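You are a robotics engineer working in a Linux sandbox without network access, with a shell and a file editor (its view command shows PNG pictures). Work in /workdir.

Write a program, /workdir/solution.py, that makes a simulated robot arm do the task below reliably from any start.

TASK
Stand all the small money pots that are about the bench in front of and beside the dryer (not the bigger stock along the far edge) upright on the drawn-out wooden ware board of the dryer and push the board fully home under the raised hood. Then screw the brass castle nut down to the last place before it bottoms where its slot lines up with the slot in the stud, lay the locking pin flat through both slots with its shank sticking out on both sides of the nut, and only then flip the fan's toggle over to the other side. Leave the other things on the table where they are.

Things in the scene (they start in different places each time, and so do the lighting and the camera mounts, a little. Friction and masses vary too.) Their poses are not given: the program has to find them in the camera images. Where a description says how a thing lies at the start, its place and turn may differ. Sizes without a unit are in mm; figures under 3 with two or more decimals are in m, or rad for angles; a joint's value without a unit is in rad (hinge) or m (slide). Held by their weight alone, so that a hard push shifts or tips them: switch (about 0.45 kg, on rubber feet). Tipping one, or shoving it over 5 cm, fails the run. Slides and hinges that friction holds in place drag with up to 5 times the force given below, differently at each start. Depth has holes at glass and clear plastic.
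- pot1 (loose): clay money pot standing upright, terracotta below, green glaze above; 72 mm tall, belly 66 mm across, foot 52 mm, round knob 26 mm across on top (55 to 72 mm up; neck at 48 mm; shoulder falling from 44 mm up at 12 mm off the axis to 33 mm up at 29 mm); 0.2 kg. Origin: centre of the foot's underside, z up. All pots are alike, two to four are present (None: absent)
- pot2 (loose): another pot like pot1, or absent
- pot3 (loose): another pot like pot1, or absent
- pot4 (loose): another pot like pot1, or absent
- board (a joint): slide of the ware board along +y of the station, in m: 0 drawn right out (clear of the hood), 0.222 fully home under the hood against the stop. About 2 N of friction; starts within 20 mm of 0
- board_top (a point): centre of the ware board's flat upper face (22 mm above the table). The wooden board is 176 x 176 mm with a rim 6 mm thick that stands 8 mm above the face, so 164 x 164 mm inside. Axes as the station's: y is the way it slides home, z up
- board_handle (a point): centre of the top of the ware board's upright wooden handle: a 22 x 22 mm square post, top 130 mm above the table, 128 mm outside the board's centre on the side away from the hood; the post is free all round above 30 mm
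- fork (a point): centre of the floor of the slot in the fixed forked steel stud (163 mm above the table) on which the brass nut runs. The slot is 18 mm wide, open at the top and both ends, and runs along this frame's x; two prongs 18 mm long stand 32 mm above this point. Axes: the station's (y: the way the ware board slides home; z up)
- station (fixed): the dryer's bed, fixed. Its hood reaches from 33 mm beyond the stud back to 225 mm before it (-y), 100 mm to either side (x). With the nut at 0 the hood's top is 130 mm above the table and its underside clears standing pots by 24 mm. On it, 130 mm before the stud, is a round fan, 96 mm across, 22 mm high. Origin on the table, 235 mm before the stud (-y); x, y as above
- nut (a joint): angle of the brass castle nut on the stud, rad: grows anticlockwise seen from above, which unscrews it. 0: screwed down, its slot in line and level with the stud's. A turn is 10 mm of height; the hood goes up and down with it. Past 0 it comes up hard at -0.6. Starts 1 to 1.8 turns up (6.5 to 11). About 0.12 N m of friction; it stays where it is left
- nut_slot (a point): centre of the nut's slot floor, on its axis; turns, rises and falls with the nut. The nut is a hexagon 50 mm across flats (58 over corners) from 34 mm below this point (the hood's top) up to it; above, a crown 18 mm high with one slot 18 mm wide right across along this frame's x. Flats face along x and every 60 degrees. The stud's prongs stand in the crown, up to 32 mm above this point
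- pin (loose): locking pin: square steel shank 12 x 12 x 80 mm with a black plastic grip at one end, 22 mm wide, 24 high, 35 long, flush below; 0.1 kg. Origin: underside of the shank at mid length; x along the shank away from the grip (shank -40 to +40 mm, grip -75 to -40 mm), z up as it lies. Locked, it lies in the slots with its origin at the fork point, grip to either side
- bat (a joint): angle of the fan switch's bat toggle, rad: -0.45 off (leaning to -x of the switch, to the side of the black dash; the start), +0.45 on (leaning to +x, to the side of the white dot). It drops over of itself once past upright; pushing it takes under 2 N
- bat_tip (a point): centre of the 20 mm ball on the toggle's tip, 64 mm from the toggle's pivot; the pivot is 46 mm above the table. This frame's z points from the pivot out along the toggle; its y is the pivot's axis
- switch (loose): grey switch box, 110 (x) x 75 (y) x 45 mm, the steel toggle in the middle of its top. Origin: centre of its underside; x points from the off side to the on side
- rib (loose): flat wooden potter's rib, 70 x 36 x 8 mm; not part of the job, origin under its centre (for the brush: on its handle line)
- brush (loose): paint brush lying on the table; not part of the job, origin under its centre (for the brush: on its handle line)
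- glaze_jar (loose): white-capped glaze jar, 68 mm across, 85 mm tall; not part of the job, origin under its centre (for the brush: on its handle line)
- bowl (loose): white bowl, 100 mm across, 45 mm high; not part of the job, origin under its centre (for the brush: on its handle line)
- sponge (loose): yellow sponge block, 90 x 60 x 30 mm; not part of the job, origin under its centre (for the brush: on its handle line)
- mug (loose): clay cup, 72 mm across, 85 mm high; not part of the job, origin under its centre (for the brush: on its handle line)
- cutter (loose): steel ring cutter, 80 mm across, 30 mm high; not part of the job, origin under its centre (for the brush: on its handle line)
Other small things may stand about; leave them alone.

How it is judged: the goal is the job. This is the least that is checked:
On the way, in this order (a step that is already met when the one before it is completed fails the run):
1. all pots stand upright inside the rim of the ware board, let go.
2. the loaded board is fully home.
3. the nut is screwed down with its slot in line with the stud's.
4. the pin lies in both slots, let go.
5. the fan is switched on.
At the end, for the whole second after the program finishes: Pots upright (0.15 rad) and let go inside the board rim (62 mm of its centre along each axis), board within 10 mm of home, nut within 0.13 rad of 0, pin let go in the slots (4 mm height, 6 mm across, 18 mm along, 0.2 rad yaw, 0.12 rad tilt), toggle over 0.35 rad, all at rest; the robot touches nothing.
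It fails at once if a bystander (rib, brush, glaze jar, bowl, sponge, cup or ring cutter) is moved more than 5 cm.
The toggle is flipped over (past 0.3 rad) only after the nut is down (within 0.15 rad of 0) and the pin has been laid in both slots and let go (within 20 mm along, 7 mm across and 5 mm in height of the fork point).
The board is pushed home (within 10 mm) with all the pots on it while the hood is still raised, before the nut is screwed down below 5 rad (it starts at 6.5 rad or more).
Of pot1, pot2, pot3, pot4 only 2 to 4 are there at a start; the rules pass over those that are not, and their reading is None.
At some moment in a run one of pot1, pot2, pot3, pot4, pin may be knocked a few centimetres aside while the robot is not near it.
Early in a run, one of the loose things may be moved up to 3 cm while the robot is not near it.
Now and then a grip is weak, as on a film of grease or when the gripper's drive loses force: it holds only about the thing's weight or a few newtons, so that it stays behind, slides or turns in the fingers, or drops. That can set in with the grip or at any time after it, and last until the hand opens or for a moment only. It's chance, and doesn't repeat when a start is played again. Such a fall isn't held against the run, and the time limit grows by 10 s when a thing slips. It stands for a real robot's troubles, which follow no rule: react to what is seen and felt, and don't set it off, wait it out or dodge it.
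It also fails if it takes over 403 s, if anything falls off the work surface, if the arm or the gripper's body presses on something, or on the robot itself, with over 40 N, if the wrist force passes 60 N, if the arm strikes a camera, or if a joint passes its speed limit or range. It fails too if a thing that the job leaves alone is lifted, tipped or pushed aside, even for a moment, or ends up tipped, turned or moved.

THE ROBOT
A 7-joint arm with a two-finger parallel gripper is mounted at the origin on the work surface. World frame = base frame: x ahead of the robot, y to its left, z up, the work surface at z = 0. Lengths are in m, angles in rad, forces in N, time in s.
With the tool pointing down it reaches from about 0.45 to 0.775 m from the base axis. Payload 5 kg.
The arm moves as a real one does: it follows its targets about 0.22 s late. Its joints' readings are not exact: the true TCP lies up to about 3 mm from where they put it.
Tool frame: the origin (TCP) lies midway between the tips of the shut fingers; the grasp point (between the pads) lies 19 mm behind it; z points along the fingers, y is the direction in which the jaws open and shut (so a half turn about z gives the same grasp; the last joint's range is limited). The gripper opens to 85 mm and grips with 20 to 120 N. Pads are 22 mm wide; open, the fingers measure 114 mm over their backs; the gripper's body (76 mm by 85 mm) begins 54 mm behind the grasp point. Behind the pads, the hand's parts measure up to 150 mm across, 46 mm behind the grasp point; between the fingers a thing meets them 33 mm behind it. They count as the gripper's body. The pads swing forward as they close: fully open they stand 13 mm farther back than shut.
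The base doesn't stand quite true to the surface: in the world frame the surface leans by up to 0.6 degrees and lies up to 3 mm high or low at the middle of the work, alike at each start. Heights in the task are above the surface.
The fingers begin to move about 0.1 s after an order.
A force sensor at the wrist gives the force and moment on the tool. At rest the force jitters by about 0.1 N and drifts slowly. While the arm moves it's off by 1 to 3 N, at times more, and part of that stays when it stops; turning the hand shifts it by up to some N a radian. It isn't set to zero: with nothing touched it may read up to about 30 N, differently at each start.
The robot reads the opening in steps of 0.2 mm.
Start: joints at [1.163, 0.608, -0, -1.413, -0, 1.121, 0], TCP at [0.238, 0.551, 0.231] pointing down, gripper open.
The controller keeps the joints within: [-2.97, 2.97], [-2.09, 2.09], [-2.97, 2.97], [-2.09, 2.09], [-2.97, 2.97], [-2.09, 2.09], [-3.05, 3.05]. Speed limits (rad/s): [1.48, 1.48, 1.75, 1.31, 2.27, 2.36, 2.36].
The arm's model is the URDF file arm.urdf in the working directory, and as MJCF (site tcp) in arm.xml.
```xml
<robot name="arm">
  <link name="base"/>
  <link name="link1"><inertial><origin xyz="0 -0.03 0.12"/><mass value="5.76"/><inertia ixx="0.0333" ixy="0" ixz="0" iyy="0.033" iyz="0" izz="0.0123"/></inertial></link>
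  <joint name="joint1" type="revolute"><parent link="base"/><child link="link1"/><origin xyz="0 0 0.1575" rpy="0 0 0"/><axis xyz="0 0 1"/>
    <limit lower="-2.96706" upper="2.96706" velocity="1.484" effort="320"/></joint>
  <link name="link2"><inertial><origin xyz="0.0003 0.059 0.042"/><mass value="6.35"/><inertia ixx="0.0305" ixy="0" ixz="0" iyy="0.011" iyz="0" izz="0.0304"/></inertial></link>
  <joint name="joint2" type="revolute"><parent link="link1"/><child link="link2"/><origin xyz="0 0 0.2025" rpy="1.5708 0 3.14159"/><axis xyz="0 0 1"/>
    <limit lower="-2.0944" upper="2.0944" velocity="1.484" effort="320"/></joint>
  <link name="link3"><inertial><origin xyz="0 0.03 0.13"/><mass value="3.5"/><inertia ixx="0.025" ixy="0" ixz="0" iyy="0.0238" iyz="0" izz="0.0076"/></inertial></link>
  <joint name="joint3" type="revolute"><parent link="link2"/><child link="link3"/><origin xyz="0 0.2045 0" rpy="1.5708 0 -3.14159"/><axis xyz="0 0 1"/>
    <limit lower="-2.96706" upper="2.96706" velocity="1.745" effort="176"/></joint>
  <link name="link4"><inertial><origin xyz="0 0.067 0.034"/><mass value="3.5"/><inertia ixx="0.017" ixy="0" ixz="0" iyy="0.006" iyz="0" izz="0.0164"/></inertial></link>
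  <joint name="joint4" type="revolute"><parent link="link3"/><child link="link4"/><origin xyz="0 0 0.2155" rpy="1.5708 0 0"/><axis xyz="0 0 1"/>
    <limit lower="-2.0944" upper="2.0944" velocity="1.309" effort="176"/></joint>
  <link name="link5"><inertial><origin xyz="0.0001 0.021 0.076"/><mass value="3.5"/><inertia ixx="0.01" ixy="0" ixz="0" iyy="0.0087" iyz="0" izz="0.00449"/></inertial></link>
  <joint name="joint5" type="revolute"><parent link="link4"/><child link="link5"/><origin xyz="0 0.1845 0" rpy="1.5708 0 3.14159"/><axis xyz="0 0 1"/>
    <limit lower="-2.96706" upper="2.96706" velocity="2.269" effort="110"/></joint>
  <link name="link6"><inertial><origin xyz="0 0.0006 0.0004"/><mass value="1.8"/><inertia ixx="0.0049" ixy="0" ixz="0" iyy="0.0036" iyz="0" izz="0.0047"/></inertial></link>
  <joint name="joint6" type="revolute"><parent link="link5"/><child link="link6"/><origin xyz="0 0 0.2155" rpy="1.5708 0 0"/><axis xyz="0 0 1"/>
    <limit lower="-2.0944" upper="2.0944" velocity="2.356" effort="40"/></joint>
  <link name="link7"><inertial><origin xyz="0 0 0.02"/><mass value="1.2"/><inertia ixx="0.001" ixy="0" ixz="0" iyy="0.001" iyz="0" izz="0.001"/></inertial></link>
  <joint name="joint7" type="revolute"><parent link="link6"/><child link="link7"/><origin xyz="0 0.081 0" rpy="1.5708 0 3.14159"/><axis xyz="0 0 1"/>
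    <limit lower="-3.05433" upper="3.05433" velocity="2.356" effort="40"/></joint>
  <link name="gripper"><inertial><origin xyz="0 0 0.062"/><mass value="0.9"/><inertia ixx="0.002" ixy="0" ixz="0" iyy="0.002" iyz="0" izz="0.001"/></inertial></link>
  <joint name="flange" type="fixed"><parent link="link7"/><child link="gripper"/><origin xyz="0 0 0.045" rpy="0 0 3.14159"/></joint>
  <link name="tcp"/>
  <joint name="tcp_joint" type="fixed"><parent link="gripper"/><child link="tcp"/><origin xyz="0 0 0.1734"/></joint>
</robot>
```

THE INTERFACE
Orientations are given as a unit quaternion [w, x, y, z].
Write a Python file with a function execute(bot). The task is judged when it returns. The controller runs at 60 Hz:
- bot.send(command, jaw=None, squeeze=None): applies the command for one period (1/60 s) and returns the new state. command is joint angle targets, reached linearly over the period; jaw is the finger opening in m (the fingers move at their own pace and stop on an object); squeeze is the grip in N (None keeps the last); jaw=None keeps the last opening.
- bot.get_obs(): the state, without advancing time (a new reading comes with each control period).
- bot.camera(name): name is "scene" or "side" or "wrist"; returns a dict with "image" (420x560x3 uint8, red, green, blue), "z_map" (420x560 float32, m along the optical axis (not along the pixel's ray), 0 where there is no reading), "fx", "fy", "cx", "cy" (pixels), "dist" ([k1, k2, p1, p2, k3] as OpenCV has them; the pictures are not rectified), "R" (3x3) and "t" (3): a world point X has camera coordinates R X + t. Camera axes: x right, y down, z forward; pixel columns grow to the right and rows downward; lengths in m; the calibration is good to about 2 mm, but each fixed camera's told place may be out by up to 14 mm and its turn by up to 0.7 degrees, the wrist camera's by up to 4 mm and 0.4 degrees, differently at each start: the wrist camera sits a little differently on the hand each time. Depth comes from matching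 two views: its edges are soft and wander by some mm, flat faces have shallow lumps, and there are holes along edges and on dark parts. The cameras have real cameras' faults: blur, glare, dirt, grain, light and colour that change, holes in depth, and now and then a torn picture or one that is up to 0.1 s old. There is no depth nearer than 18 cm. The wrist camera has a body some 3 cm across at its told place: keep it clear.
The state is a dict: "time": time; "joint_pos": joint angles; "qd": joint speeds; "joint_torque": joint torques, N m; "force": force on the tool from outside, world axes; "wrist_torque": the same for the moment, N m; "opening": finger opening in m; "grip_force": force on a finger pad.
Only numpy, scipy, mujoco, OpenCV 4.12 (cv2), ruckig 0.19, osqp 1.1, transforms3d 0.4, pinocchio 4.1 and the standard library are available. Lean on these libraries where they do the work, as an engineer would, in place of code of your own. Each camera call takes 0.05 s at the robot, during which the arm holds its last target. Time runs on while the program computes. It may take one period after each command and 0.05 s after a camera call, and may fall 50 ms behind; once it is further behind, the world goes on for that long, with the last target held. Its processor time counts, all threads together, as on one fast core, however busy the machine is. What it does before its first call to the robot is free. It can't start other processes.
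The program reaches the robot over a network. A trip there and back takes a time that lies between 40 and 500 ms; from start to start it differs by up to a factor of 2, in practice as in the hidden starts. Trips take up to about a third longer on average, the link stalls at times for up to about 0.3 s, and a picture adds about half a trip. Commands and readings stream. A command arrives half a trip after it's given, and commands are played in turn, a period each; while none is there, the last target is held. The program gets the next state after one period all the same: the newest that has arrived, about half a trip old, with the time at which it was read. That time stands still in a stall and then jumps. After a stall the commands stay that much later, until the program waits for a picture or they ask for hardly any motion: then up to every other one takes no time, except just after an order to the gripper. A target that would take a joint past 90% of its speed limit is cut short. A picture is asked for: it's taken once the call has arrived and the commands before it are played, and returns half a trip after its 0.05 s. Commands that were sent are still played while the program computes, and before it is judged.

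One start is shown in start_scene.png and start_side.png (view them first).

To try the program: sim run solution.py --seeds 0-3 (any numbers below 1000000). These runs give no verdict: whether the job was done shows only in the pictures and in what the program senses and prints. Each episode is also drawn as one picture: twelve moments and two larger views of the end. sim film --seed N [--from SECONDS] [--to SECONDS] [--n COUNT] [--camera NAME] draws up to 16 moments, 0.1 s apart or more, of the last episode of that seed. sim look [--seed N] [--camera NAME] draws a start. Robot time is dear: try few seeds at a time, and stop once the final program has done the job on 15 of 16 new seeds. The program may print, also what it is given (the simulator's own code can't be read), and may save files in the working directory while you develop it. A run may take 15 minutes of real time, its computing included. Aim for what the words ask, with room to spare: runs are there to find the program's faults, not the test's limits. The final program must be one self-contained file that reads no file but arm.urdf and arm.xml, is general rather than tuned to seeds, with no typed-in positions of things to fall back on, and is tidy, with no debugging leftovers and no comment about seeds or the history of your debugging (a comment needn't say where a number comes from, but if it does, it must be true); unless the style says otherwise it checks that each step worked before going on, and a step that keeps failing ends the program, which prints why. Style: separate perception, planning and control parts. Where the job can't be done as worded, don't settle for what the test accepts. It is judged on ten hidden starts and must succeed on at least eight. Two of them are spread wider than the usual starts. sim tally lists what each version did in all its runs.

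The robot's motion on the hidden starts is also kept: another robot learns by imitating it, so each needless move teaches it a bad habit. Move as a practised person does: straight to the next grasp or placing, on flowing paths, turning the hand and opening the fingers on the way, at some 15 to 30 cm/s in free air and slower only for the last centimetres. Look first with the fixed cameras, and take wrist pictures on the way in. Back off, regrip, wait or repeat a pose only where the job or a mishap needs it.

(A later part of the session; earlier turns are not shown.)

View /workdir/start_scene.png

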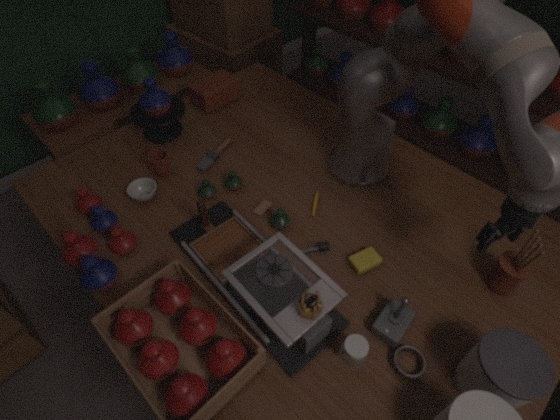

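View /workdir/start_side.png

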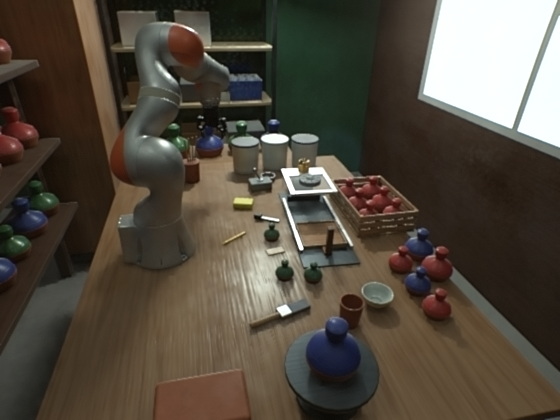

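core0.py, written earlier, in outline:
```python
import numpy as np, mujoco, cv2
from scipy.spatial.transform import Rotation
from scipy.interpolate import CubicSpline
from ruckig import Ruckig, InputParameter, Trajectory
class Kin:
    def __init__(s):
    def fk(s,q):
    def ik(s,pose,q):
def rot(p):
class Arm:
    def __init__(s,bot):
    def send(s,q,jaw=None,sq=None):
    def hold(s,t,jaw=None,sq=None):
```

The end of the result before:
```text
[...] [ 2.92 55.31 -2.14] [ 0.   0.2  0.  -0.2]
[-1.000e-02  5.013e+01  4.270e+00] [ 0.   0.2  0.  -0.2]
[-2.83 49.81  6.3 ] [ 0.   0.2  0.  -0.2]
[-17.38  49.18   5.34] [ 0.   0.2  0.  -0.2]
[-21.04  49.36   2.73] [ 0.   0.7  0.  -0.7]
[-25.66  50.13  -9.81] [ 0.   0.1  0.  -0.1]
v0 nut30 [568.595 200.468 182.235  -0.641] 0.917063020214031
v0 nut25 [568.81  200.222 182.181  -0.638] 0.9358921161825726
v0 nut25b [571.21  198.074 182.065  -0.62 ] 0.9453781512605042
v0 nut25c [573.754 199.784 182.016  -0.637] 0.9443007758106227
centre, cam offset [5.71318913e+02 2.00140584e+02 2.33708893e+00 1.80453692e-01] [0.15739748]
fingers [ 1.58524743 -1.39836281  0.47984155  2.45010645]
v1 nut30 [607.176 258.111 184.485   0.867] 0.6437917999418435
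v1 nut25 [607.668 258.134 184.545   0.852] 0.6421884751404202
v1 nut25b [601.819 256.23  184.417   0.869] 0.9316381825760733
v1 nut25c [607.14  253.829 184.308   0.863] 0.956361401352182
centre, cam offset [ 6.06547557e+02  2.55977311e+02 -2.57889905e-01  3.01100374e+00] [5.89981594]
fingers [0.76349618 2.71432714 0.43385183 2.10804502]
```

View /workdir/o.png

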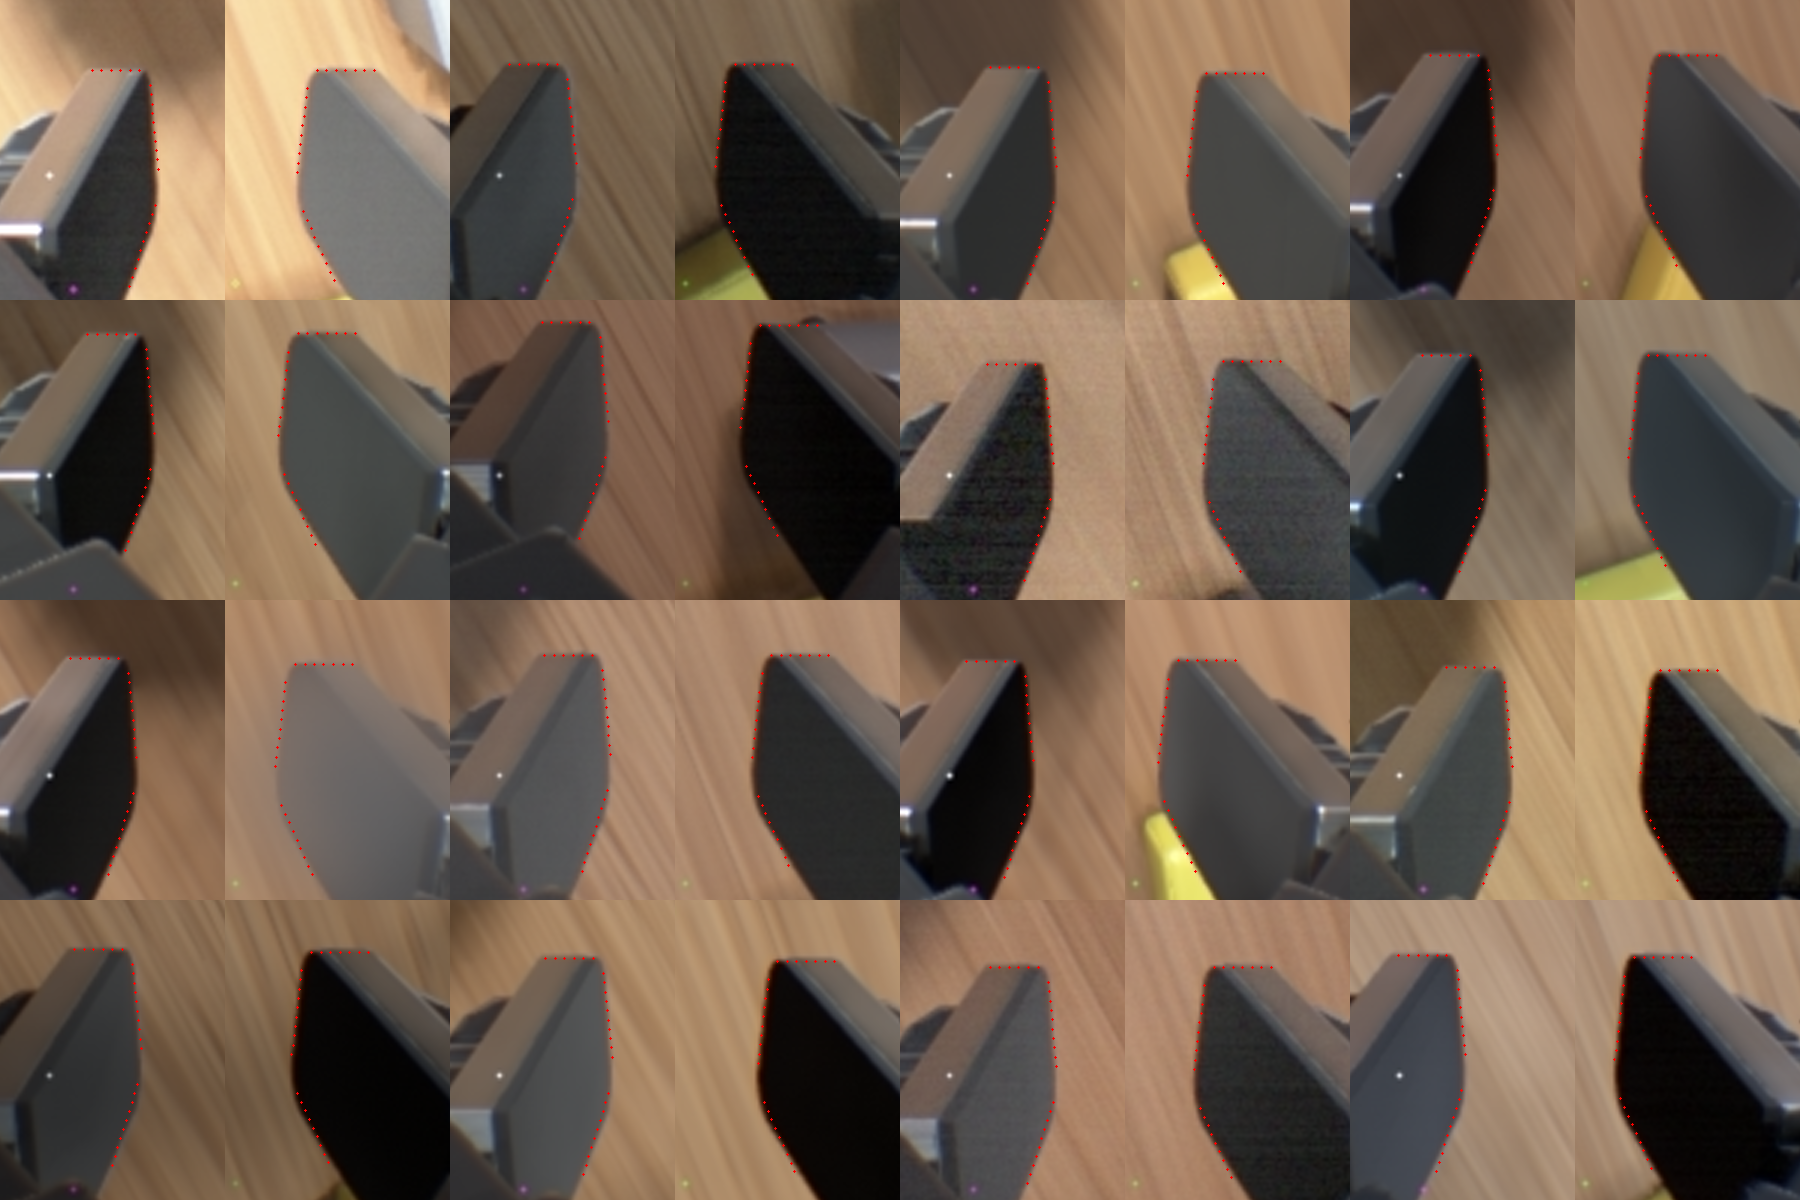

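```bash
cd /workdir; df -h . | tail -1; mkdir -p src; cat > src/0_head.py <<'E'
"""Load the pottery dryer, lock its hood down and switch its fan on.

The file has four parts: perception (pictures to poses), planning (poses to
clear paths), control (paths to joint targets) and the job, which ties them
together and checks each step.  Lengths are in m and angles in rad.

A pose is [x, y, z, yaw, pitch, roll].  For the hand, zero pitch and roll mean
pointing straight down, yaw is the heading of the side that carries the wrist
camera, and a positive pitch leans the wrist towards that side.
"""
import itertools
import os
from dataclasses import dataclass, field, replace

import cv2
import mujoco
import numpy as np
import ruckig
from scipy import ndimage
from scipy.interpolate import CubicSpline
from scipy.optimize import least_squares
from scipy.spatial.transform import Rotation

cv2.setNumThreads(1)

# Pots.  The profile is (radius, height), from the foot's centre round to the top.
POT_PROFILE = np.array([(0, 0), (26, 0), (31, 10), (33, 20), (32, 27), (29, 33), (12, 44), (9, 48),
                        (11, 54), (13, 60), (13, 66), (10, 70.5), (5, 72), (0, 72)]) * 1e-3
POT_RADIUS = 0.033
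KNOB_HEIGHT = 0.0635
KNOB_WIDTH = 0.026

# The dryer, in the station's axes with the origin on the table under the stud.
BOARD_FACE = 0.022
BOARD_HOME = -0.130
BOARD_TRAVEL = 0.222
HANDLE_OFFSET = 0.128
HANDLE_HALF = 0.011
HANDLE_TOP = 0.130
HOOD_TOP = 0.130
FORK_FLOOR = 0.163
NUT_FLATS = 0.050
NUT_LEAD = 0.010 / (2 * np.pi)
SIXTH = np.pi / 3

# The pin and the switch, in their own frames.
PIN_GRIP = np.array([-0.0575, 0.0, 0.012])
PIN_GRIP_WIDTH = 0.022
SWITCH_TOP = 0.045
BAT_PIVOT = 0.046
BAT_LENGTH = 0.064
BAT_THROW = 0.45
BALL_RADIUS = 0.010

# The hand.
JAW_OPEN = 0.085
PAD_HALF = 0.011


class StepFailed(Exception):
    """A step of the job cannot be done; the message says why."""


def wrap(angle, period=2 * np.pi):
    return (angle + period / 2) % period - period / 2


def heading(yaw):
    return np.array([np.cos(yaw), np.sin(yaw), 0.0])


def rotation(pose):
    """Rotation matrix of one pose, or of each in an array of poses."""
    return Rotation.from_euler("ZYX", np.asarray(pose)[..., 3:6]).as_matrix()


def to_local(pose, points):
    return (points - pose[:3]) @ rotation(pose)


def to_world(pose, points):
    return np.asarray(points) @ rotation(pose).T + pose[:3]


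def make_pose(position, yaw=0.0, pitch=0.0, roll=0.0):
    return np.array([*position, yaw, pitch, roll], float)


def raised(pose, height):
    return pose + [0, 0, height, 0, 0, 0]


def apart(a, b):
    """Distance between two places, seen from above."""
    return np.linalg.norm(np.asarray(a)[..., :2] - np.asarray(b)[..., :2], axis=-1)


E
cat > src/1_perc.py <<'E'
# =============================================================================
# Perception
# =============================================================================

def camera_matrix(shot):
    return np.array([[shot["fx"], 0, shot["cx"]], [0, shot["fy"], shot["cy"]], [0, 0, 1.0]])


def project(shot, points):
    return cv2.projectPoints(np.asarray(points, float), cv2.Rodrigues(np.asarray(shot["R"]))[0],
                             np.asarray(shot["t"]), camera_matrix(shot), np.asarray(shot["dist"]))[0][:, 0]


_RAYS = {}


def pixel_rays(shot):
    """The undistorted ray of each pixel, at unit depth."""
    key = (shot["fx"], shot["cx"], shot["cy"])
    if key not in _RAYS:
        rows, cols = shot["z_map"].shape
        pixels = np.dstack(np.meshgrid(np.arange(cols), np.arange(rows))).astype(np.float32)
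        flat = cv2.undistortPoints(pixels.reshape(-1, 1, 2), camera_matrix(shot), np.asarray(shot["dist"]))
        _RAYS[key] = np.dstack([flat.reshape(rows, cols, 2), np.ones((rows, cols), np.float32)])
    return _RAYS[key]


# Three edges of a fully open fingertip's outline as the wrist camera sees it, in the tool frame.
FINGERTIP_EDGES = np.array([[(11.0, 49.5, -15.6), (11.0, 43.6, -15.6)],
                            [(8.2, 42.66, -15.6), (-5.1, 42.66, -14.9)],
                            [(-8.0, 42.66, -17.7), (-10.7, 42.66, -30.3)]]) * 1e-3


def wrist_mount_error(shot, tcp, tool):
    """How far the wrist camera sits from its told place, in tool axes.

    It is found from where the open fingertips appear.  None if they are not seen clearly.
    """
    picture = cv2.GaussianBlur(np.log(shot["image"].astype(np.float32) + 25), (0, 0), 1.0)
    slopes = [cv2.Sobel(picture, -1, dx, 1 - dx) / 8 for dx in (1, 0)]

    def contrast(outline, normals, shifts):
        at = (outline[None] + shifts[:, None]).astype(np.float32)
        gx, gy = (cv2.remap(s, at[..., 0], at[..., 1], cv2.INTER_LINEAR) for s in slopes)
        across = gx * normals[:, :1] + gy * normals[:, 1:]
        return np.sqrt(np.linalg.norm(across, axis=2)).mean(axis=1)

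    tips, seen = [], []
    for side in (-1, 1):
        edges = FINGERTIP_EDGES * [1, side, 1]
        outline, normals = [], []
        for a, b in project(shot, edges.reshape(-1, 3) @ tool.T + tcp).reshape(-1, 2, 2):
            length = np.linalg.norm(b - a)
            outline += list(np.linspace(a, b, int(length / 2)))
            normals += [((b - a)[1] / length, (a - b)[0] / length)] * int(length / 2)
        outline, normals = np.array(outline), np.array(normals, np.float32)
        coarse = np.mgrid[-20:21, -20:21].reshape(2, -1).T.astype(float)
        scores = contrast(outline, normals, coarse)
        if scores.max() < 2.2 * np.median(scores):
            return None
        fine = coarse[scores.argmax()] + 0.2 * np.mgrid[-5:6, -5:6].reshape(2, -1).T
        tips.append(edges[1].mean(axis=0) @ tool.T + tcp)
        seen.append(project(shot, [tips[-1]])[0] + fine[contrast(outline, normals, fine).argmax()])
    fit = least_squares(lambda e: (project(shot, np.array(tips) - tool @ e) - seen).ravel(), np.zeros(3))
    return fit.x if np.abs(fit.fun).max() < 2 and np.linalg.norm(fit.x) < 0.009 else None


class View:
    """One picture as points: world x and y, and height above the table."""

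    def __init__(self, shot, shift=np.zeros(3), fixed=False):
        depth = shot["z_map"]
        turn = np.asarray(shot["R"])
        self.eye = -turn.T @ shot["t"] + shift
        self.valid = depth > 0
        points = (pixel_rays(shot) * depth[..., None]) @ turn.astype(np.float32) + self.eye.astype(np.float32)
        self.plane = self._fit_table(points[::4, ::4][self.valid[::4, ::4]], 0.004 if fixed else 0.002)
        if fixed:
            # Most of the lean that a fixed camera sees is the error in its own told turn.
            normal = np.array([-self.plane[0], -self.plane[1], 1.0])
            points[..., :2] += (points[..., 2:] - self.eye[2]) * -normal[:2].astype(np.float32)
            self.plane = self._fit_table(points[::4, ::4][self.valid[::4, ::4]], 0.004)
        points[..., 2] -= points[..., :2] @ self.plane[:2].astype(np.float32) + self.plane[2]
        self.points, self.height = points, points[..., 2]
        self.area = (depth / shot["fx"]) ** 2

        kernel = np.ones((3, 3), np.uint8)
        step = cv2.dilate(depth, kernel) - cv2.erode(np.where(self.valid, depth, np.float32(9)), kernel)
        self.solid = self.valid & (step < 0.03 * depth)
        self.near_edge = cv2.dilate((~self.valid | (step > 0.012 * depth)).astype(np.uint8),
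                                    np.ones((7, 7), np.uint8)) > 0

        colour = np.log(cv2.GaussianBlur(shot["image"].astype(np.float32), (0, 0), 1.0) + 5)
        bare = (self.valid & (np.abs(self.height) < 0.004))[::4, ::4]
        wood = np.median(colour[::4, ::4][bare], axis=0) if bare.any() else colour.mean(axis=(0, 1))
        red, green, blue = cv2.split(colour - wood.astype(np.float32))
        self.green = self.valid & (green - red > 0.42) & (green - blue > -0.3)
        self.shade = red

    @staticmethod
    def _fit_table(points, tolerance):
        """The table as z = a x + b y + c: the lowest wide, nearly level surface near z = 0."""
        reach = np.hypot(points[:, 0], points[:, 1])
        points = points[(np.abs(points[:, 2]) < 15 * tolerance) & (reach > 0.2) & (reach < 0.9)].astype(float)
        if len(points) < 100:
            return np.zeros(3)
        design = np.c_[points[:, :2], np.ones(len(points))]
        slopes = np.mgrid[-3:4, -3:4].reshape(2, -1).T * 2 * tolerance
        best = (0, None)
        for slope in slopes:
            level = points[::3, 2] - points[::3, :2] @ slope
            base = np.percentile(level, 15) + tolerance / 2
            support = np.sum(np.abs(level - base) < tolerance) - 3 * np.sum(level < base - 1.5 * tolerance)
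            if best[1] is None or support > best[0]:
                best = (support, np.r_[slope, base])
        plane = best[1]
        for _ in range(4):
            near = np.abs(design @ plane - points[:, 2]) < tolerance
            plane = np.linalg.lstsq(design[near], points[near, 2], rcond=None)[0]
        return plane

    def table_z(self, place):
        return float(self.plane[:2] @ place[:2] + self.plane[2])

    def band(self, low, high):
        return self.solid & (self.height > low) & (self.height < high)

    def around(self, place, radius):
        return (self.points[..., 0] - place[0]) ** 2 + (self.points[..., 1] - place[1]) ** 2 < radius ** 2

    def blobs(self, mask, cell):
        """The masked points, grouped where they touch seen from above: [(points, area seen)]."""
        mask = mask & self.around((0, 0), 0.9) & ~self.around((0, 0), 0.22)
        points, area = self.points[mask], self.area[mask]
        if len(points) == 0:
            return []
        index = ((points[:, :2] - points[:, :2].min(axis=0)) / cell).astype(int)
        grid = np.zeros(index.max(axis=0) + 1, np.uint8)
        grid[tuple(index.T)] = 1
        labels = cv2.connectedComponents(grid)[1][tuple(index.T)]
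        areas = np.bincount(labels, area)
        return [(points[labels == k].astype(float), areas[k]) for k in np.argsort(-areas) if areas[k] > 5e-5]


# --- Shapes: signed distance from points in a thing's own frame to its surface.

def _prism(flat, along):
    return np.hypot(np.maximum(flat, 0), np.maximum(along, 0)) + np.minimum(np.maximum(flat, along), 0)


def _rectangle(x, y, half_x, half_y):
    return _prism(np.abs(x) - half_x, np.abs(y) - half_y)


def _span(z, low, high):
    return np.maximum(low - z, z - high)


def _pot_table():
    """Signed distance to the pot's profile on a 0.5 mm grid of radius and height + 0.05."""
    inside = np.zeros((240, 360), np.uint8)
    mirrored = np.vstack([POT_PROFILE[1:-1], POT_PROFILE[-2:0:-1] * [-1, 1]])
    cv2.fillPoly(inside, [np.round((mirrored[:, ::-1] + [0.05, 0]) * 2000).astype(np.int32)], 1)
    distance = ndimage.distance_transform_edt(1 - inside) - ndimage.distance_transform_edt(inside)
    return ndimage.gaussian_filter(distance, 1.0, mode="nearest") / 2000


_POT_TABLE = _pot_table()


def pot_shape(p):
    index = [np.hypot(p[:, 0], p[:, 1]) * 2000, (p[:, 2] + 0.05) * 2000]
    return ndimage.map_coordinates(_POT_TABLE, index, order=1, mode="nearest")


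def dryer_shape(p, board, lift):
    x, y, z = p.T
    frame = np.maximum(_rectangle(x, y + 0.096, 0.100, 0.129), -_rectangle(x, y + 0.1235, 0.082, 0.0835))
    rim = np.maximum(_rectangle(x, y - board, 0.088, 0.088), -_rectangle(x, y - board, 0.082, 0.082))
    top = HOOD_TOP + lift
    return np.min([
        _prism(frame, _span(z, top - 0.010, top)),
        _prism(np.hypot(x, y + 0.130) - 0.048, _span(z, top, top + 0.0215)),
        _prism(_rectangle(x, y - board, 0.088, 0.088), _span(z, 0.0, BOARD_FACE)),
        _prism(rim, _span(z, 0.0, BOARD_FACE + 0.008)),
        _prism(_rectangle(x, y - board + HANDLE_OFFSET, HANDLE_HALF, HANDLE_HALF), _span(z, 0.0, HANDLE_TOP)),
        _prism(np.abs(np.abs(x) - 0.0995) - 0.006, _span(z, 0.0, 0.032))], axis=0)


def nut_shape(p):
    x, y, z = np.abs(p[:, 0]), np.abs(p[:, 1]), p[:, 2]
    hexagon = np.maximum(x, 0.5 * x + np.sin(SIXTH) * y) - NUT_FLATS / 2
    crown = np.minimum(_rectangle(x - 0.0185, y - 0.012, 0.0055, 0.003), _rectangle(x, y - 0.0183, 0.013, 0.003))
    return np.minimum(_prism(hexagon, _span(z, -0.034, 0.0)), _prism(crown, _span(z, -0.010, 0.018)))


def pin_shape(p):
    x, y, z = p.T
    return np.minimum(_prism(_rectangle(x, y, 0.040, 0.006), _span(z, 0.0, 0.012)),
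                      _prism(_rectangle(x - PIN_GRIP[0], y, 0.0175, PIN_GRIP_WIDTH / 2), _span(z, 0.0, 0.024)))


def bat_tip(angle):
    return np.array([BAT_LENGTH * np.sin(angle), 0.0, BAT_PIVOT + BAT_LENGTH * np.cos(angle)])


def switch_shape(p, angle):
    box = _prism(_rectangle(p[:, 0], p[:, 1], 0.055, 0.0375), _span(p[:, 2], 0.0, SWITCH_TOP))
    return np.minimum(box, np.linalg.norm(p - bat_tip(angle), axis=1) - BALL_RADIUS)


def thin(points, count):
    return points[np.linspace(0, len(points) - 1, min(count, len(points))).astype(int)].astype(float)


def fit_shape(shape, points, starts, free, scales=(0.003, 0.001), refine=1):
    """Fit a shape to points; returns its parameters and the share of the points that lie on it.

    Parameters are a pose followed by the shape's own; only those listed in `free` are varied.
    The `refine` best of the starts are refined, with a robust loss of shrinking scale.
    """
    def distances(parameters):
        return shape(to_local(parameters, points), *parameters[6:])

    def cost(parameters, scale):
        return np.log1p((distances(parameters) / scale) ** 2).sum()

    def refined(start):
        parameters = np.array(start, float)

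        def residuals(values):
            parameters[free] = values
            return distances(parameters)

        units = np.where((np.array(free) >= 3) & (np.array(free) < 6), 0.02, 0.001)
        for scale in scales:
            parameters[free] = least_squares(residuals, parameters[free], loss="cauchy", f_scale=scale,
                                             x_scale=units, ftol=1e-3, gtol=None, max_nfev=15).x
        return parameters

    starts = sorted(starts, key=lambda s: cost(np.asarray(s, float), scales[0]))[:refine]
    best = min(map(refined, starts), key=lambda p: cost(p, scales[-1]))
    return best, float(np.mean(np.abs(distances(best)) < 2.5 * scales[-1]))


def outline(points):
    """Centre, length, width and heading of the smallest rectangle round points, seen from above."""
    centre, (a, b), degrees = cv2.minAreaRect(points[:, :2].astype(np.float32))
    return np.array(centre), max(a, b), min(a, b), np.radians(degrees) + (np.pi / 2 if b > a else 0.0)


# --- The things of the job.  Poses that are handed on are in the world frame.

@dataclass
class Dryer:
    pose: np.ndarray    # the table under the stud, with the station's axes
    board: float        # y of the board's centre
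    lift: float         # how far the hood is raised
    slope: np.ndarray = field(default_factory=lambda: np.zeros(2))

    @property
    def yaw(self):
        return self.pose[3]

    def point(self, x, y, height):
        place = to_world(self.pose, [x, y, height])
        place[2] += self.slope @ (place - self.pose[:3])[:2]
        return place

    def covers(self, points, margin=0.0):
        x, y = to_local(self.pose, points)[..., :2].T
        return (_rectangle(x, y + 0.235, 0.108, 0.300) < margin).T


def fit_dryer(view, guess, coarse=False):
    """The dryer as this view shows it, or None.  A board that is out of sight keeps its guess."""
    mask = view.band(0.017, 0.185) & ~view.green & view.near_edge
    points = view.points[mask]
    x, y, z = to_local(guess.pose * [1, 1, 0, 1, 1, 1], points).T
    chosen = (_rectangle(x, y + 0.225, 0.110, 0.265) < 0.02) & (np.hypot(x, y) > 0.04)
    low, high = points[chosen & (z < 0.045)], points[chosen & (z > 0.1)]
    handle = points[chosen & (z > 0.08) & (np.hypot(x, y - guess.board + HANDLE_OFFSET) < 0.035) & (y < -0.235)]
    if len(high) < 200:
        return None
    free = [0, 1, 3, 7] + ([6] if len(handle) > 15 else [])
    points = np.vstack([thin(low, 300 if coarse else 700), thin(high, 900), thin(handle, 150)])
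    start = [*guess.pose[:2], 0, guess.yaw, 0, 0, guess.board, guess.lift]
    fit, share = fit_shape(dryer_shape, points, [start], free, (0.012, 0.003) if coarse else (0.008, 0.001))
    if share < 0.55:
        return None
    return Dryer(make_pose([*fit[:2], view.table_z(fit)], fit[3]), fit[6], fit[7], view.plane[:2])


def find_dryer(view):
    """The dryer in a fixed camera's view: the hood's frame, with the nut at one end."""
    for points, _ in view.blobs(view.band(0.125, 0.21), 0.008)[:8]:
        centre, length, width, along = outline(points)
        if not (0.235 < length < 0.31 and 0.18 < width < 0.25):
            continue
        top = np.percentile(points[:, 2], 25)
        nut = points[points[:, 2] > top + 0.034]
        if len(nut) < 10:
            continue
        along += np.pi * ((np.median(nut[:, :2], axis=0) - centre) @ heading(along)[:2] < 0)
        stud = np.r_[centre, 0] + 0.096 * heading(along)
        guess = Dryer(make_pose(stud, wrap(along - np.pi / 2)), BOARD_HOME - BOARD_TRAVEL + 0.01, top - HOOD_TOP)
        dryer = fit_dryer(view, guess, coarse=True)
        if dryer is not None:
            return dryer
    return None


def find_nut(view, dryer):
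    """The centre of the nut's slot floor and the nut's angle (0 when screwed down), or None.

    The slot gives the angle to within half turns; the height above the table says how many.
    """
    floor = FORK_FLOOR + dryer.lift
    ring = view.around(dryer.pose, 0.036) & (~view.around(dryer.pose, 0.018) | (view.height < floor + 0.003))
    points = thin(view.points[ring & view.band(floor - 0.026, floor + 0.024)], 700)
    if len(points) < 300:
        return None
    starts = [[*dryer.pose[:2], floor, yaw, 0, 0] for yaw in np.arange(0, np.pi, np.pi / 24)]
    fit, share = fit_shape(nut_shape, points, starts, [0, 1, 2, 3], (0.002, 0.0007), refine=2)
    by_height = dryer.lift / NUT_LEAD
    mismatch = wrap(fit[3] - dryer.yaw - by_height, np.pi)
    if share < 0.8 or abs(mismatch) > 1.1:
        return None
    return np.r_[fit[:2], fit[2] + view.table_z(fit)], by_height + mismatch


def green_spots(view, least_area):
    """Centres of the patches of green glaze at a pot's height: [(x, y, top height)]."""
    mask = view.green & view.band(0.012, 0.115) & view.around((0, 0), 0.85) & ~view.around((0, 0), 0.22)
    points, area = view.points[mask].astype(float), view.area[mask]
    spots = []
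    while area.sum() > least_area:
        seeds, sample = thin(points, 60), thin(np.c_[points, area], 400)
        centre = seeds[np.argmax((apart(seeds[:, None], sample[None]) < 0.03) @ sample[:, 3])]
        for _ in range(4):
            centre = points[apart(points, centre) < POT_RADIUS].mean(axis=0)
        near = apart(points, centre) < POT_RADIUS
        if area[near].sum() < least_area:
            break
        spots.append(np.r_[centre[:2], np.percentile(points[near, 2], 97)])
        keep = apart(points, centre) > POT_RADIUS + 0.010
        points, area = points[keep], area[keep]
    return spots


def spot_pots(views):
    """Rough places of the pots, pooled over the fixed cameras' views."""
    groups = []
    for view in views:
        for spot in green_spots(view, 2e-4):
            if not 0.036 < spot[2] < 0.105:
                continue
            away = spot[:2] - view.eye[:2]
            place = spot[:2] + 0.012 * away / np.linalg.norm(away)
            group = min(groups, key=lambda g: apart(g[0], place), default=None)
            if group is not None and apart(group[0], place) < 0.052:
                group.append(place)
            else:
                groups.append([place])
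    return [np.r_[np.mean(group, axis=0), 0.0] for group in groups]


def fit_pots(view):
    """Poses of the pots in a wrist view, standing or not."""
    pots = []
    for spot in green_spots(view, 6e-4):
        points = thin(view.points[view.green & view.solid & view.around(spot, POT_RADIUS + 0.004)], 300)
        knob = points[points[:, 2] > spot[2] - 0.008].mean(axis=0)
        starts = [make_pose([*at[:2], base]) for at in (spot, knob) for base in (0.0, BOARD_FACE)]
        fit, share = fit_shape(pot_shape, points, starts, [0, 1, 2])
        if share < 0.9 or min(abs(fit[2]), abs(fit[2] - BOARD_FACE)) > 0.003:
            points = thin(view.points[view.green & view.solid & view.around(spot, 0.045)], 300)
            starts = [fit + [0, 0, 0, 0, 0.01, 0.01]]
            for yaw, tilt, base in itertools.product(np.arange(12) * np.pi / 6, (0.3, 1.2, 1.9), (0, 0.02)):
                start = make_pose([*spot[:2], 0.032 + base], yaw, tilt)
                starts.append(np.r_[to_world(start, [0, 0, -0.04]), start[3:]])
            tilted, tilted_share = fit_shape(pot_shape, points, starts, [0, 1, 2, 3, 4], refine=3)
            if tilted_share > share + 0.03 or share > 0.9:
                fit, share = tilted, tilted_share
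        if share > 0.75 and all(apart(fit, other) > 0.03 for other in pots):
            pots.append(raised(fit, view.table_z(fit)))
    return pots


def pot_tilt(pot):
    return float(np.arccos(np.clip(rotation(pot)[2, 2], -1, 1)))


def spot_pin(views, dryer):
    """Likely places of the pin's black grip in the fixed cameras' views, best first."""
    spots = []
    for view in views:
        dark = view.valid & (view.shade < -0.35) & ~view.green & (view.height > 0.011) & (view.height < 0.034)
        for points, area in view.blobs(dark & ~dryer.covers(view.points, 0.012), 0.008)[:12]:
            centre, length, _, _ = outline(points)
            if length > 0.11:
                continue
            nearby = view.height[view.valid & view.around(centre, 0.035)]
            if np.mean(nearby > 0.036) < 0.1:
                spots.append((min(area, 8e-4), np.r_[np.median(points[:, :2], axis=0), 0.0]))
    weight = [sum(area for area, other in spots if apart(other, place) < 0.05) for _, place in spots]
    ranked = []
    for k in np.argsort(weight)[::-1]:
        if all(apart(spots[k][1], other) > 0.05 for other in ranked):
            ranked.append(spots[k][1])
    return ranked


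def find_switch(view, coarse=False):
    """The switch's pose and its toggle's angle, or None.

    The box looks the same both ways round; its x is taken to point away from the toggle's lean.
    """
    for points, _ in view.blobs(view.band(SWITCH_TOP - 0.006, SWITCH_TOP + 0.006), 0.005)[:10]:
        centre, length, width, along = outline(points)
        if not (0.09 < length < 0.135 and 0.06 < width < 0.10):
            continue
        mask = view.around(centre, 0.05) & view.valid & (view.height > 0.085) & (view.height < 0.125)
        if mask.sum() < 4:
            continue
        ball = view.points[mask]
        along += np.pi * ((np.median(ball[:, :2], axis=0) - centre) @ heading(along)[:2] > 0)
        fit = make_pose([*centre, 0.0], along)
        if coarse:
            return fit, -BAT_THROW
        points = np.vstack([thin(view.points[view.band(0.02, 0.05) & view.near_edge & view.around(centre, 0.07)], 500),
                            thin(ball[ball[:, 2] > 0.1], 150)])
        fit, share = fit_shape(switch_shape, points, [[*fit, -BAT_THROW]], [0, 1, 3, 6])
        if share > 0.6:
            return raised(fit[:6], view.table_z(fit)), fit[6]
    return None


E
cat > t1.py <<'E'
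import pickle,glob,time
exec(open('src/0_head.py').read()+open('src/1_perc.py').read())
np.set_printoptions(precision=4,suppress=True,linewidth=200)
from core0 import Kin
k=Kin()
for f in sorted(glob.glob('data/s_*')):
    d=pickle.load(open(f,'rb'));t=time.process_time()
    e=wrist_mount_error(d['wrist'][0],*k.fk(d['obs']['joint_pos']));t1=time.process_time()
    V=[View(d[n][0],fixed=True) for n in('scene','side')];t2=time.process_time()
    dr=find_dryer(V[0]);t3=time.process_time()
    pots=spot_pots(V);pin=spot_pin(V,dr);sw=find_switch(V[0],True);t4=time.process_time()
    print(f[7:10],e*1000,dr.pose[[0,1,3]],round(dr.board,4),round(dr.lift,4),'side',find_dryer(V[1]) is not None,'sw',sw and sw[0][[0,1,3]],find_switch(V[1],True) is not None,np.diff([t,t1,t2,t3,t4]).round(2))
    print('    pots',[len(green_spots(v,2e-4)) for v in V],*[p[:2].round(3) for p in pots],' pin',*[p[:2].round(3) for p in pin])
for s in(0,1):
    d=pickle.load(open('data/s_%03d.pkl'%s,'rb'));e=wrist_mount_error(d['wrist'][0],*k.fk(d['obs']['joint_pos']))
    pics,log=pickle.load(open('data/v%d.pkl'%s,'rb'));dr=find_dryer(View(pics[0][1],fixed=True))
    for n,c,q in pics[1:]:
        t=time.process_time();v=View(c,k.fk(q)[1]@e)
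        if 'nut' in n or 'board' in n:
            r=fit_dryer(v,dr);print(n,r and (r.pose[:4],round(r.board,4),round(r.lift,4),r.slope),'nut' in n and find_nut(v,r),end=' ')
        if n=='switch':print(find_switch(v),end=' ')
        print(n,fit_pots(v),round(time.process_time()-t,2))
E
OMP_NUM_THREADS=1 python3 t1.py
```

```text
/dev/vda        252G  2.1G   80G   3% /
000 [ 3.332  -0.0611  0.489 ] [0.5761 0.1875 0.0778] -0.3469 0.0128 side True sw [0.4223 0.4278 6.2123] False [0.02 0.07 0.03 0.04]
    pots [1, 1] [ 0.421 -0.112]  pin [0.396 0.274] [ 0.385 -0.474] [ 0.667 -0.455]
001 [2.6726 3.9134 0.4733] [0.6142 0.2484 0.0924] -0.3541 0.0159 side False sw [0.4768 0.3645 6.2161] False [0.01 0.04 0.03 0.05]
    pots [3, 4] [ 0.417 -0.217] [ 0.532 -0.383] [ 0.372 -0.335] [0.46 0.04]  pin [0.342 0.265] [0.533 0.432] [0.254 0.707]
002 [ 4.2056  0.5587 -0.9694] [ 0.5981  0.1656 -0.0806] -0.3536 0.0105 side True sw [0.511  0.3625 5.7464] False [0.01 0.04 0.03 0.05]
    pots [4, 4] [ 0.387 -0.373] [ 0.402 -0.232] [0.406 0.132] [ 0.546 -0.434]  pin [0.359 0.225] [ 0.698 -0.464] [ 0.399 -0.484] [ 0.348 -0.515]
003 [0.9698 1.1595 0.7755] [0.6129 0.2918 0.0212] -0.3366 0.0136 side False sw [0.4357 0.4885 6.2544] False [0.01 0.04 0.03 0.04]
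    pots [4, 4] [ 0.388 -0.215] [ 0.489 -0.447] [ 0.405 -0.321] [0.45  0.032]  pin [ 0.375 -0.451] [0.358 0.221] [ 0.695 -0.434]
004 [ 0.2291  1.1628 -3.6094] [ 0.6595  0.2249 -0.0795] -0.3407 0.0129 side False sw [0.5428 0.4337 5.9551] False [0.01 0.04 0.02 0.04]
    pots [3, 1] [ 0.463 -0.087] [ 0.542 -0.374] [ 0.454 -0.229]  pin [ 0.325 -0.567] [ 0.669 -0.429] [0.299 0.259] [0.561 0.57 ]
005 [-1.6084  0.2221 -2.3702] [ 0.6404  0.136  -0.0424] -0.3572 0.0164 side False sw [0.3891 0.3429 5.9191] False [0.01 0.04 0.03 0.05]
    pots [3, 2] [0.441 0.005] [ 0.32  -0.379] [ 0.47  -0.482]  pin [ 0.261 -0.593] [0.514 0.494] [0.496 0.427] [0.381 0.178]
006 [ 1.3351 -0.0375  2.1214] [ 0.6148  0.2209 -0.0156] -0.3414 0.0133 side True sw [0.5252 0.4857 6.1647] False [0.01 0.04 0.02 0.04]
    pots [3, 2] [ 0.514 -0.498] [ 0.425 -0.384] [ 0.434 -0.039]  pin [0.296 0.299]
007 [1.2599 2.3704 0.2218] [ 0.6366  0.2217 -0.0587] -0.344 0.0163 side False sw [0.4903 0.5115 0.2667] False [0.01 0.04 0.02 0.04]
    pots [4, 2] [ 0.407 -0.14 ] [ 0.43  -0.236] [0.408 0.085] [ 0.463 -0.428]  pin [0.349 0.193] [ 0.349 -0.401] [ 0.684 -0.412]
008 [2.2955 2.5837 0.2387] [0.6179 0.2179 0.0535] -0.3461 0.0129 side False sw [0.5078 0.334  6.193 ] False [0.01 0.04 0.02 0.05]
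    pots [4, 4] [ 0.568 -0.41 ] [ 0.439 -0.081] [ 0.446 -0.243] [ 0.302 -0.323]  pin [ 0.387 -0.44 ] [0.378 0.197] [ 0.72  -0.494]
009 [ 1.3347 -0.5576  0.474 ] [0.5919 0.3093 0.0588] -0.3535 0.0141 side False sw [0.4986 0.4505 0.153 ] False [0.01 0.04 0.02 0.04]
    pots [3, 1] [0.402 0.09 ] [ 0.554 -0.422] [ 0.421 -0.107]  pin [0.38  0.164] [ 0.392 -0.423]
010 [ 3.4767  3.8026 -2.4689] [ 0.6537  0.2128 -0.0825] -0.346 0.0117 side True sw [0.4732 0.4669 0.4807] False [0.01 0.04 0.02 0.04]
    pots [4, 0] [ 0.417 -0.127] [0.459 0.055] [ 0.497 -0.459] [ 0.356 -0.265]  pin [0.376 0.168]
011 [ 4.1979 -0.0863 -1.5066] [ 0.6394  0.2162 -0.0849] -0.3511 0.0176 side False sw [0.4549 0.3483 5.8991] False [0.01 0.04 0.02 0.04]
    pots [3, 0] [0.426 0.073] [ 0.397 -0.302] [ 0.54  -0.389]  pin [0.386 0.151] [ 0.689 -0.491] [0.502 0.476] [ 0.58  -0.667]
012 [-0.1794  1.5086  2.111 ] [0.6083 0.2403 0.0744] -0.354 0.0114 side False sw [0.5124 0.4452 0.2666] False [0.01 0.04 0.03 0.04]
    pots [3, 3] [ 0.452 -0.135] [ 0.437 -0.27 ] [ 0.505 -0.425]  pin [0.391 0.156]
013 [ 1.2316 -0.9392  1.4588] [ 0.6335  0.2313 -0.0478] -0.3475 0.0181 side False sw [0.4305 0.4868 5.9016] False [0.01 0.04 0.02 0.04]
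    pots [4, 4] [ 0.401 -0.265] [0.442 0.025] [ 0.435 -0.175] [ 0.5   -0.376]  pin [0.411 0.103] [ 0.652 -0.434] [0.336 0.593]
014 [2.9749 0.2253 0.1402] [ 0.6205  0.2075 -0.0057] -0.3436 0.0115 side False sw [0.4917 0.4334 6.0631] False [0.01 0.04 0.02 0.04]
    pots [2, 0] [ 0.451 -0.111] [ 0.531 -0.414]  pin [0.371 0.163] [ 0.665 -0.475] [ 0.783 -0.132] [ 0.39  -0.407] [ 0.305 -0.486]
015 [0.5623 4.7283 1.9515] [ 0.6452  0.2392 -0.1   ] -0.3471 0.0182 side True sw [0.4741 0.3532 6.1754] False [0.01 0.04 0.02 0.05]
    pots [4, 4] [ 0.405 -0.12 ] [ 0.493 -0.454] [0.423 0.036] [ 0.387 -0.241]  pin [ 0.692 -0.49 ] [ 0.35  -0.423] [0.367 0.131]
(array([0.4115, 0.44  , 0.0063, 6.2258, 0.    , 0.    ]), np.float64(-0.4377781688594886)) switch [] 0.04
pin [array([0.4069, 0.1056, 0.0021, 0.    , 0.    , 0.    ])] 0.03
nut30 (array([0.5712, 0.2007, 0.0036, 0.0978]), np.float64(-0.3469), np.float64(0.014), array([-0.0077,  0.0106])) (array([0.5719, 0.2009, 0.1817]), np.float64(8.706318438954586)) nut30 [array([ 0.4223, -0.102 ,  0.0014,  0.    ,  0.    ,  0.    ])] 0.05
nut25 (array([0.5722, 0.2004, 0.0036, 0.0945]), np.float64(-0.3469), np.float64(0.0141), array([-0.0077,  0.0108])) (array([0.5722, 0.2003, 0.1816]), np.float64(8.694669175043625)) nut25 [] 0.04
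nut25b (array([0.5705, 0.2011, 0.0035, 0.0971]), np.float64(-0.3469), np.float64(0.0138), array([-0.0123,  0.0042])) (array([0.5711, 0.2014, 0.1816]), np.float64(8.71083906201152)) nut25b [array([0.4041, 0.1045, 0.0051, 0.    , 0.    , 0.    ])] 0.06
nut25c (array([0.5711, 0.1999, 0.0034, 0.0921]), np.float64(-0.3469), np.float64(0.0141), array([-0.0061, -0.0009])) (array([0.5707, 0.1995, 0.1815]), np.float64(8.689490889361815)) nut25c [] 0.05
board (array([0.5685, 0.2026, 0.0051, 0.0925]), np.float64(-0.3457), np.float64(0.014), array([-0.0088,  0.0133])) False board [] 0.03
board2 (array([0.568 , 0.202 , 0.0054, 0.0961]), np.float64(-0.3459), np.float64(0.0138), array([-0.0087,  0.0138])) False board2 [] 0.06
pot [array([ 0.4195, -0.099 ,  0.0008,  0.    ,  0.    ,  0.    ])] 0.02
(array([0.464 , 0.3737, 0.0046, 6.1789, 0.    , 0.    ]), np.float64(-0.4350405088324726)) switch [] 0.03
pin [array([0.4566, 0.0571, 0.001 , 0.    , 0.    , 0.    ])] 0.02
nut30 (array([0.6057, 0.2578, 0.0033, 0.0969]), np.float64(-0.3541), np.float64(0.0165), array([-0.0075,  0.0062])) (array([0.6063, 0.2579, 0.1838]), np.float64(10.196967912641316)) nut30 [] 0.04
nut25 (array([0.6066, 0.2574, 0.0033, 0.0939]), np.float64(-0.3541), np.float64(0.0165), array([-0.0073,  0.0064])) (array([0.6062, 0.258 , 0.184 ]), np.float64(10.176409536953843)) nut25 [] 0.04
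nut25b (array([0.6051, 0.2586, 0.0033, 0.1011]), np.float64(-0.3541), np.float64(0.0163), array([-0.0079,  0.0041])) (array([0.6055, 0.2588, 0.1839]), np.float64(10.188709106402976)) nut25b [] 0.04
nut25c (array([0.6038, 0.2575, 0.0033, 0.1043]), np.float64(-0.3541), np.float64(0.0166), array([-0.0055,  0.0032])) (array([0.6045, 0.2578, 0.1839]), np.float64(10.187084896586507)) nut25c [array([0.4541, 0.0542, 0.0031, 0.    , 0.    , 0.    ])] 0.05
board (array([0.6024, 0.26  , 0.0032, 0.096 ]), np.float64(-0.3524), np.float64(0.0163), array([-0.0088,  0.0089])) False board [array([ 0.5265, -0.3709, -0.0019,  0.    ,  0.    ,  0.    ])] 0.06
board2 (array([0.6017, 0.2598, 0.0034, 0.0994]), np.float64(-0.3523), np.float64(0.0164), array([-0.0088,  0.009 ])) False board2 [] 0.05
pot [array([0.4524, 0.059 , 0.0014, 0.    , 0.    , 0.    ]), array([ 0.4088, -0.2054, -0.0009,  0.    ,  0.    ,  0.    ]), array([ 0.3648, -0.325 , -0.0014,  0.    ,  0.    ,  0.    ])] 0.04
```

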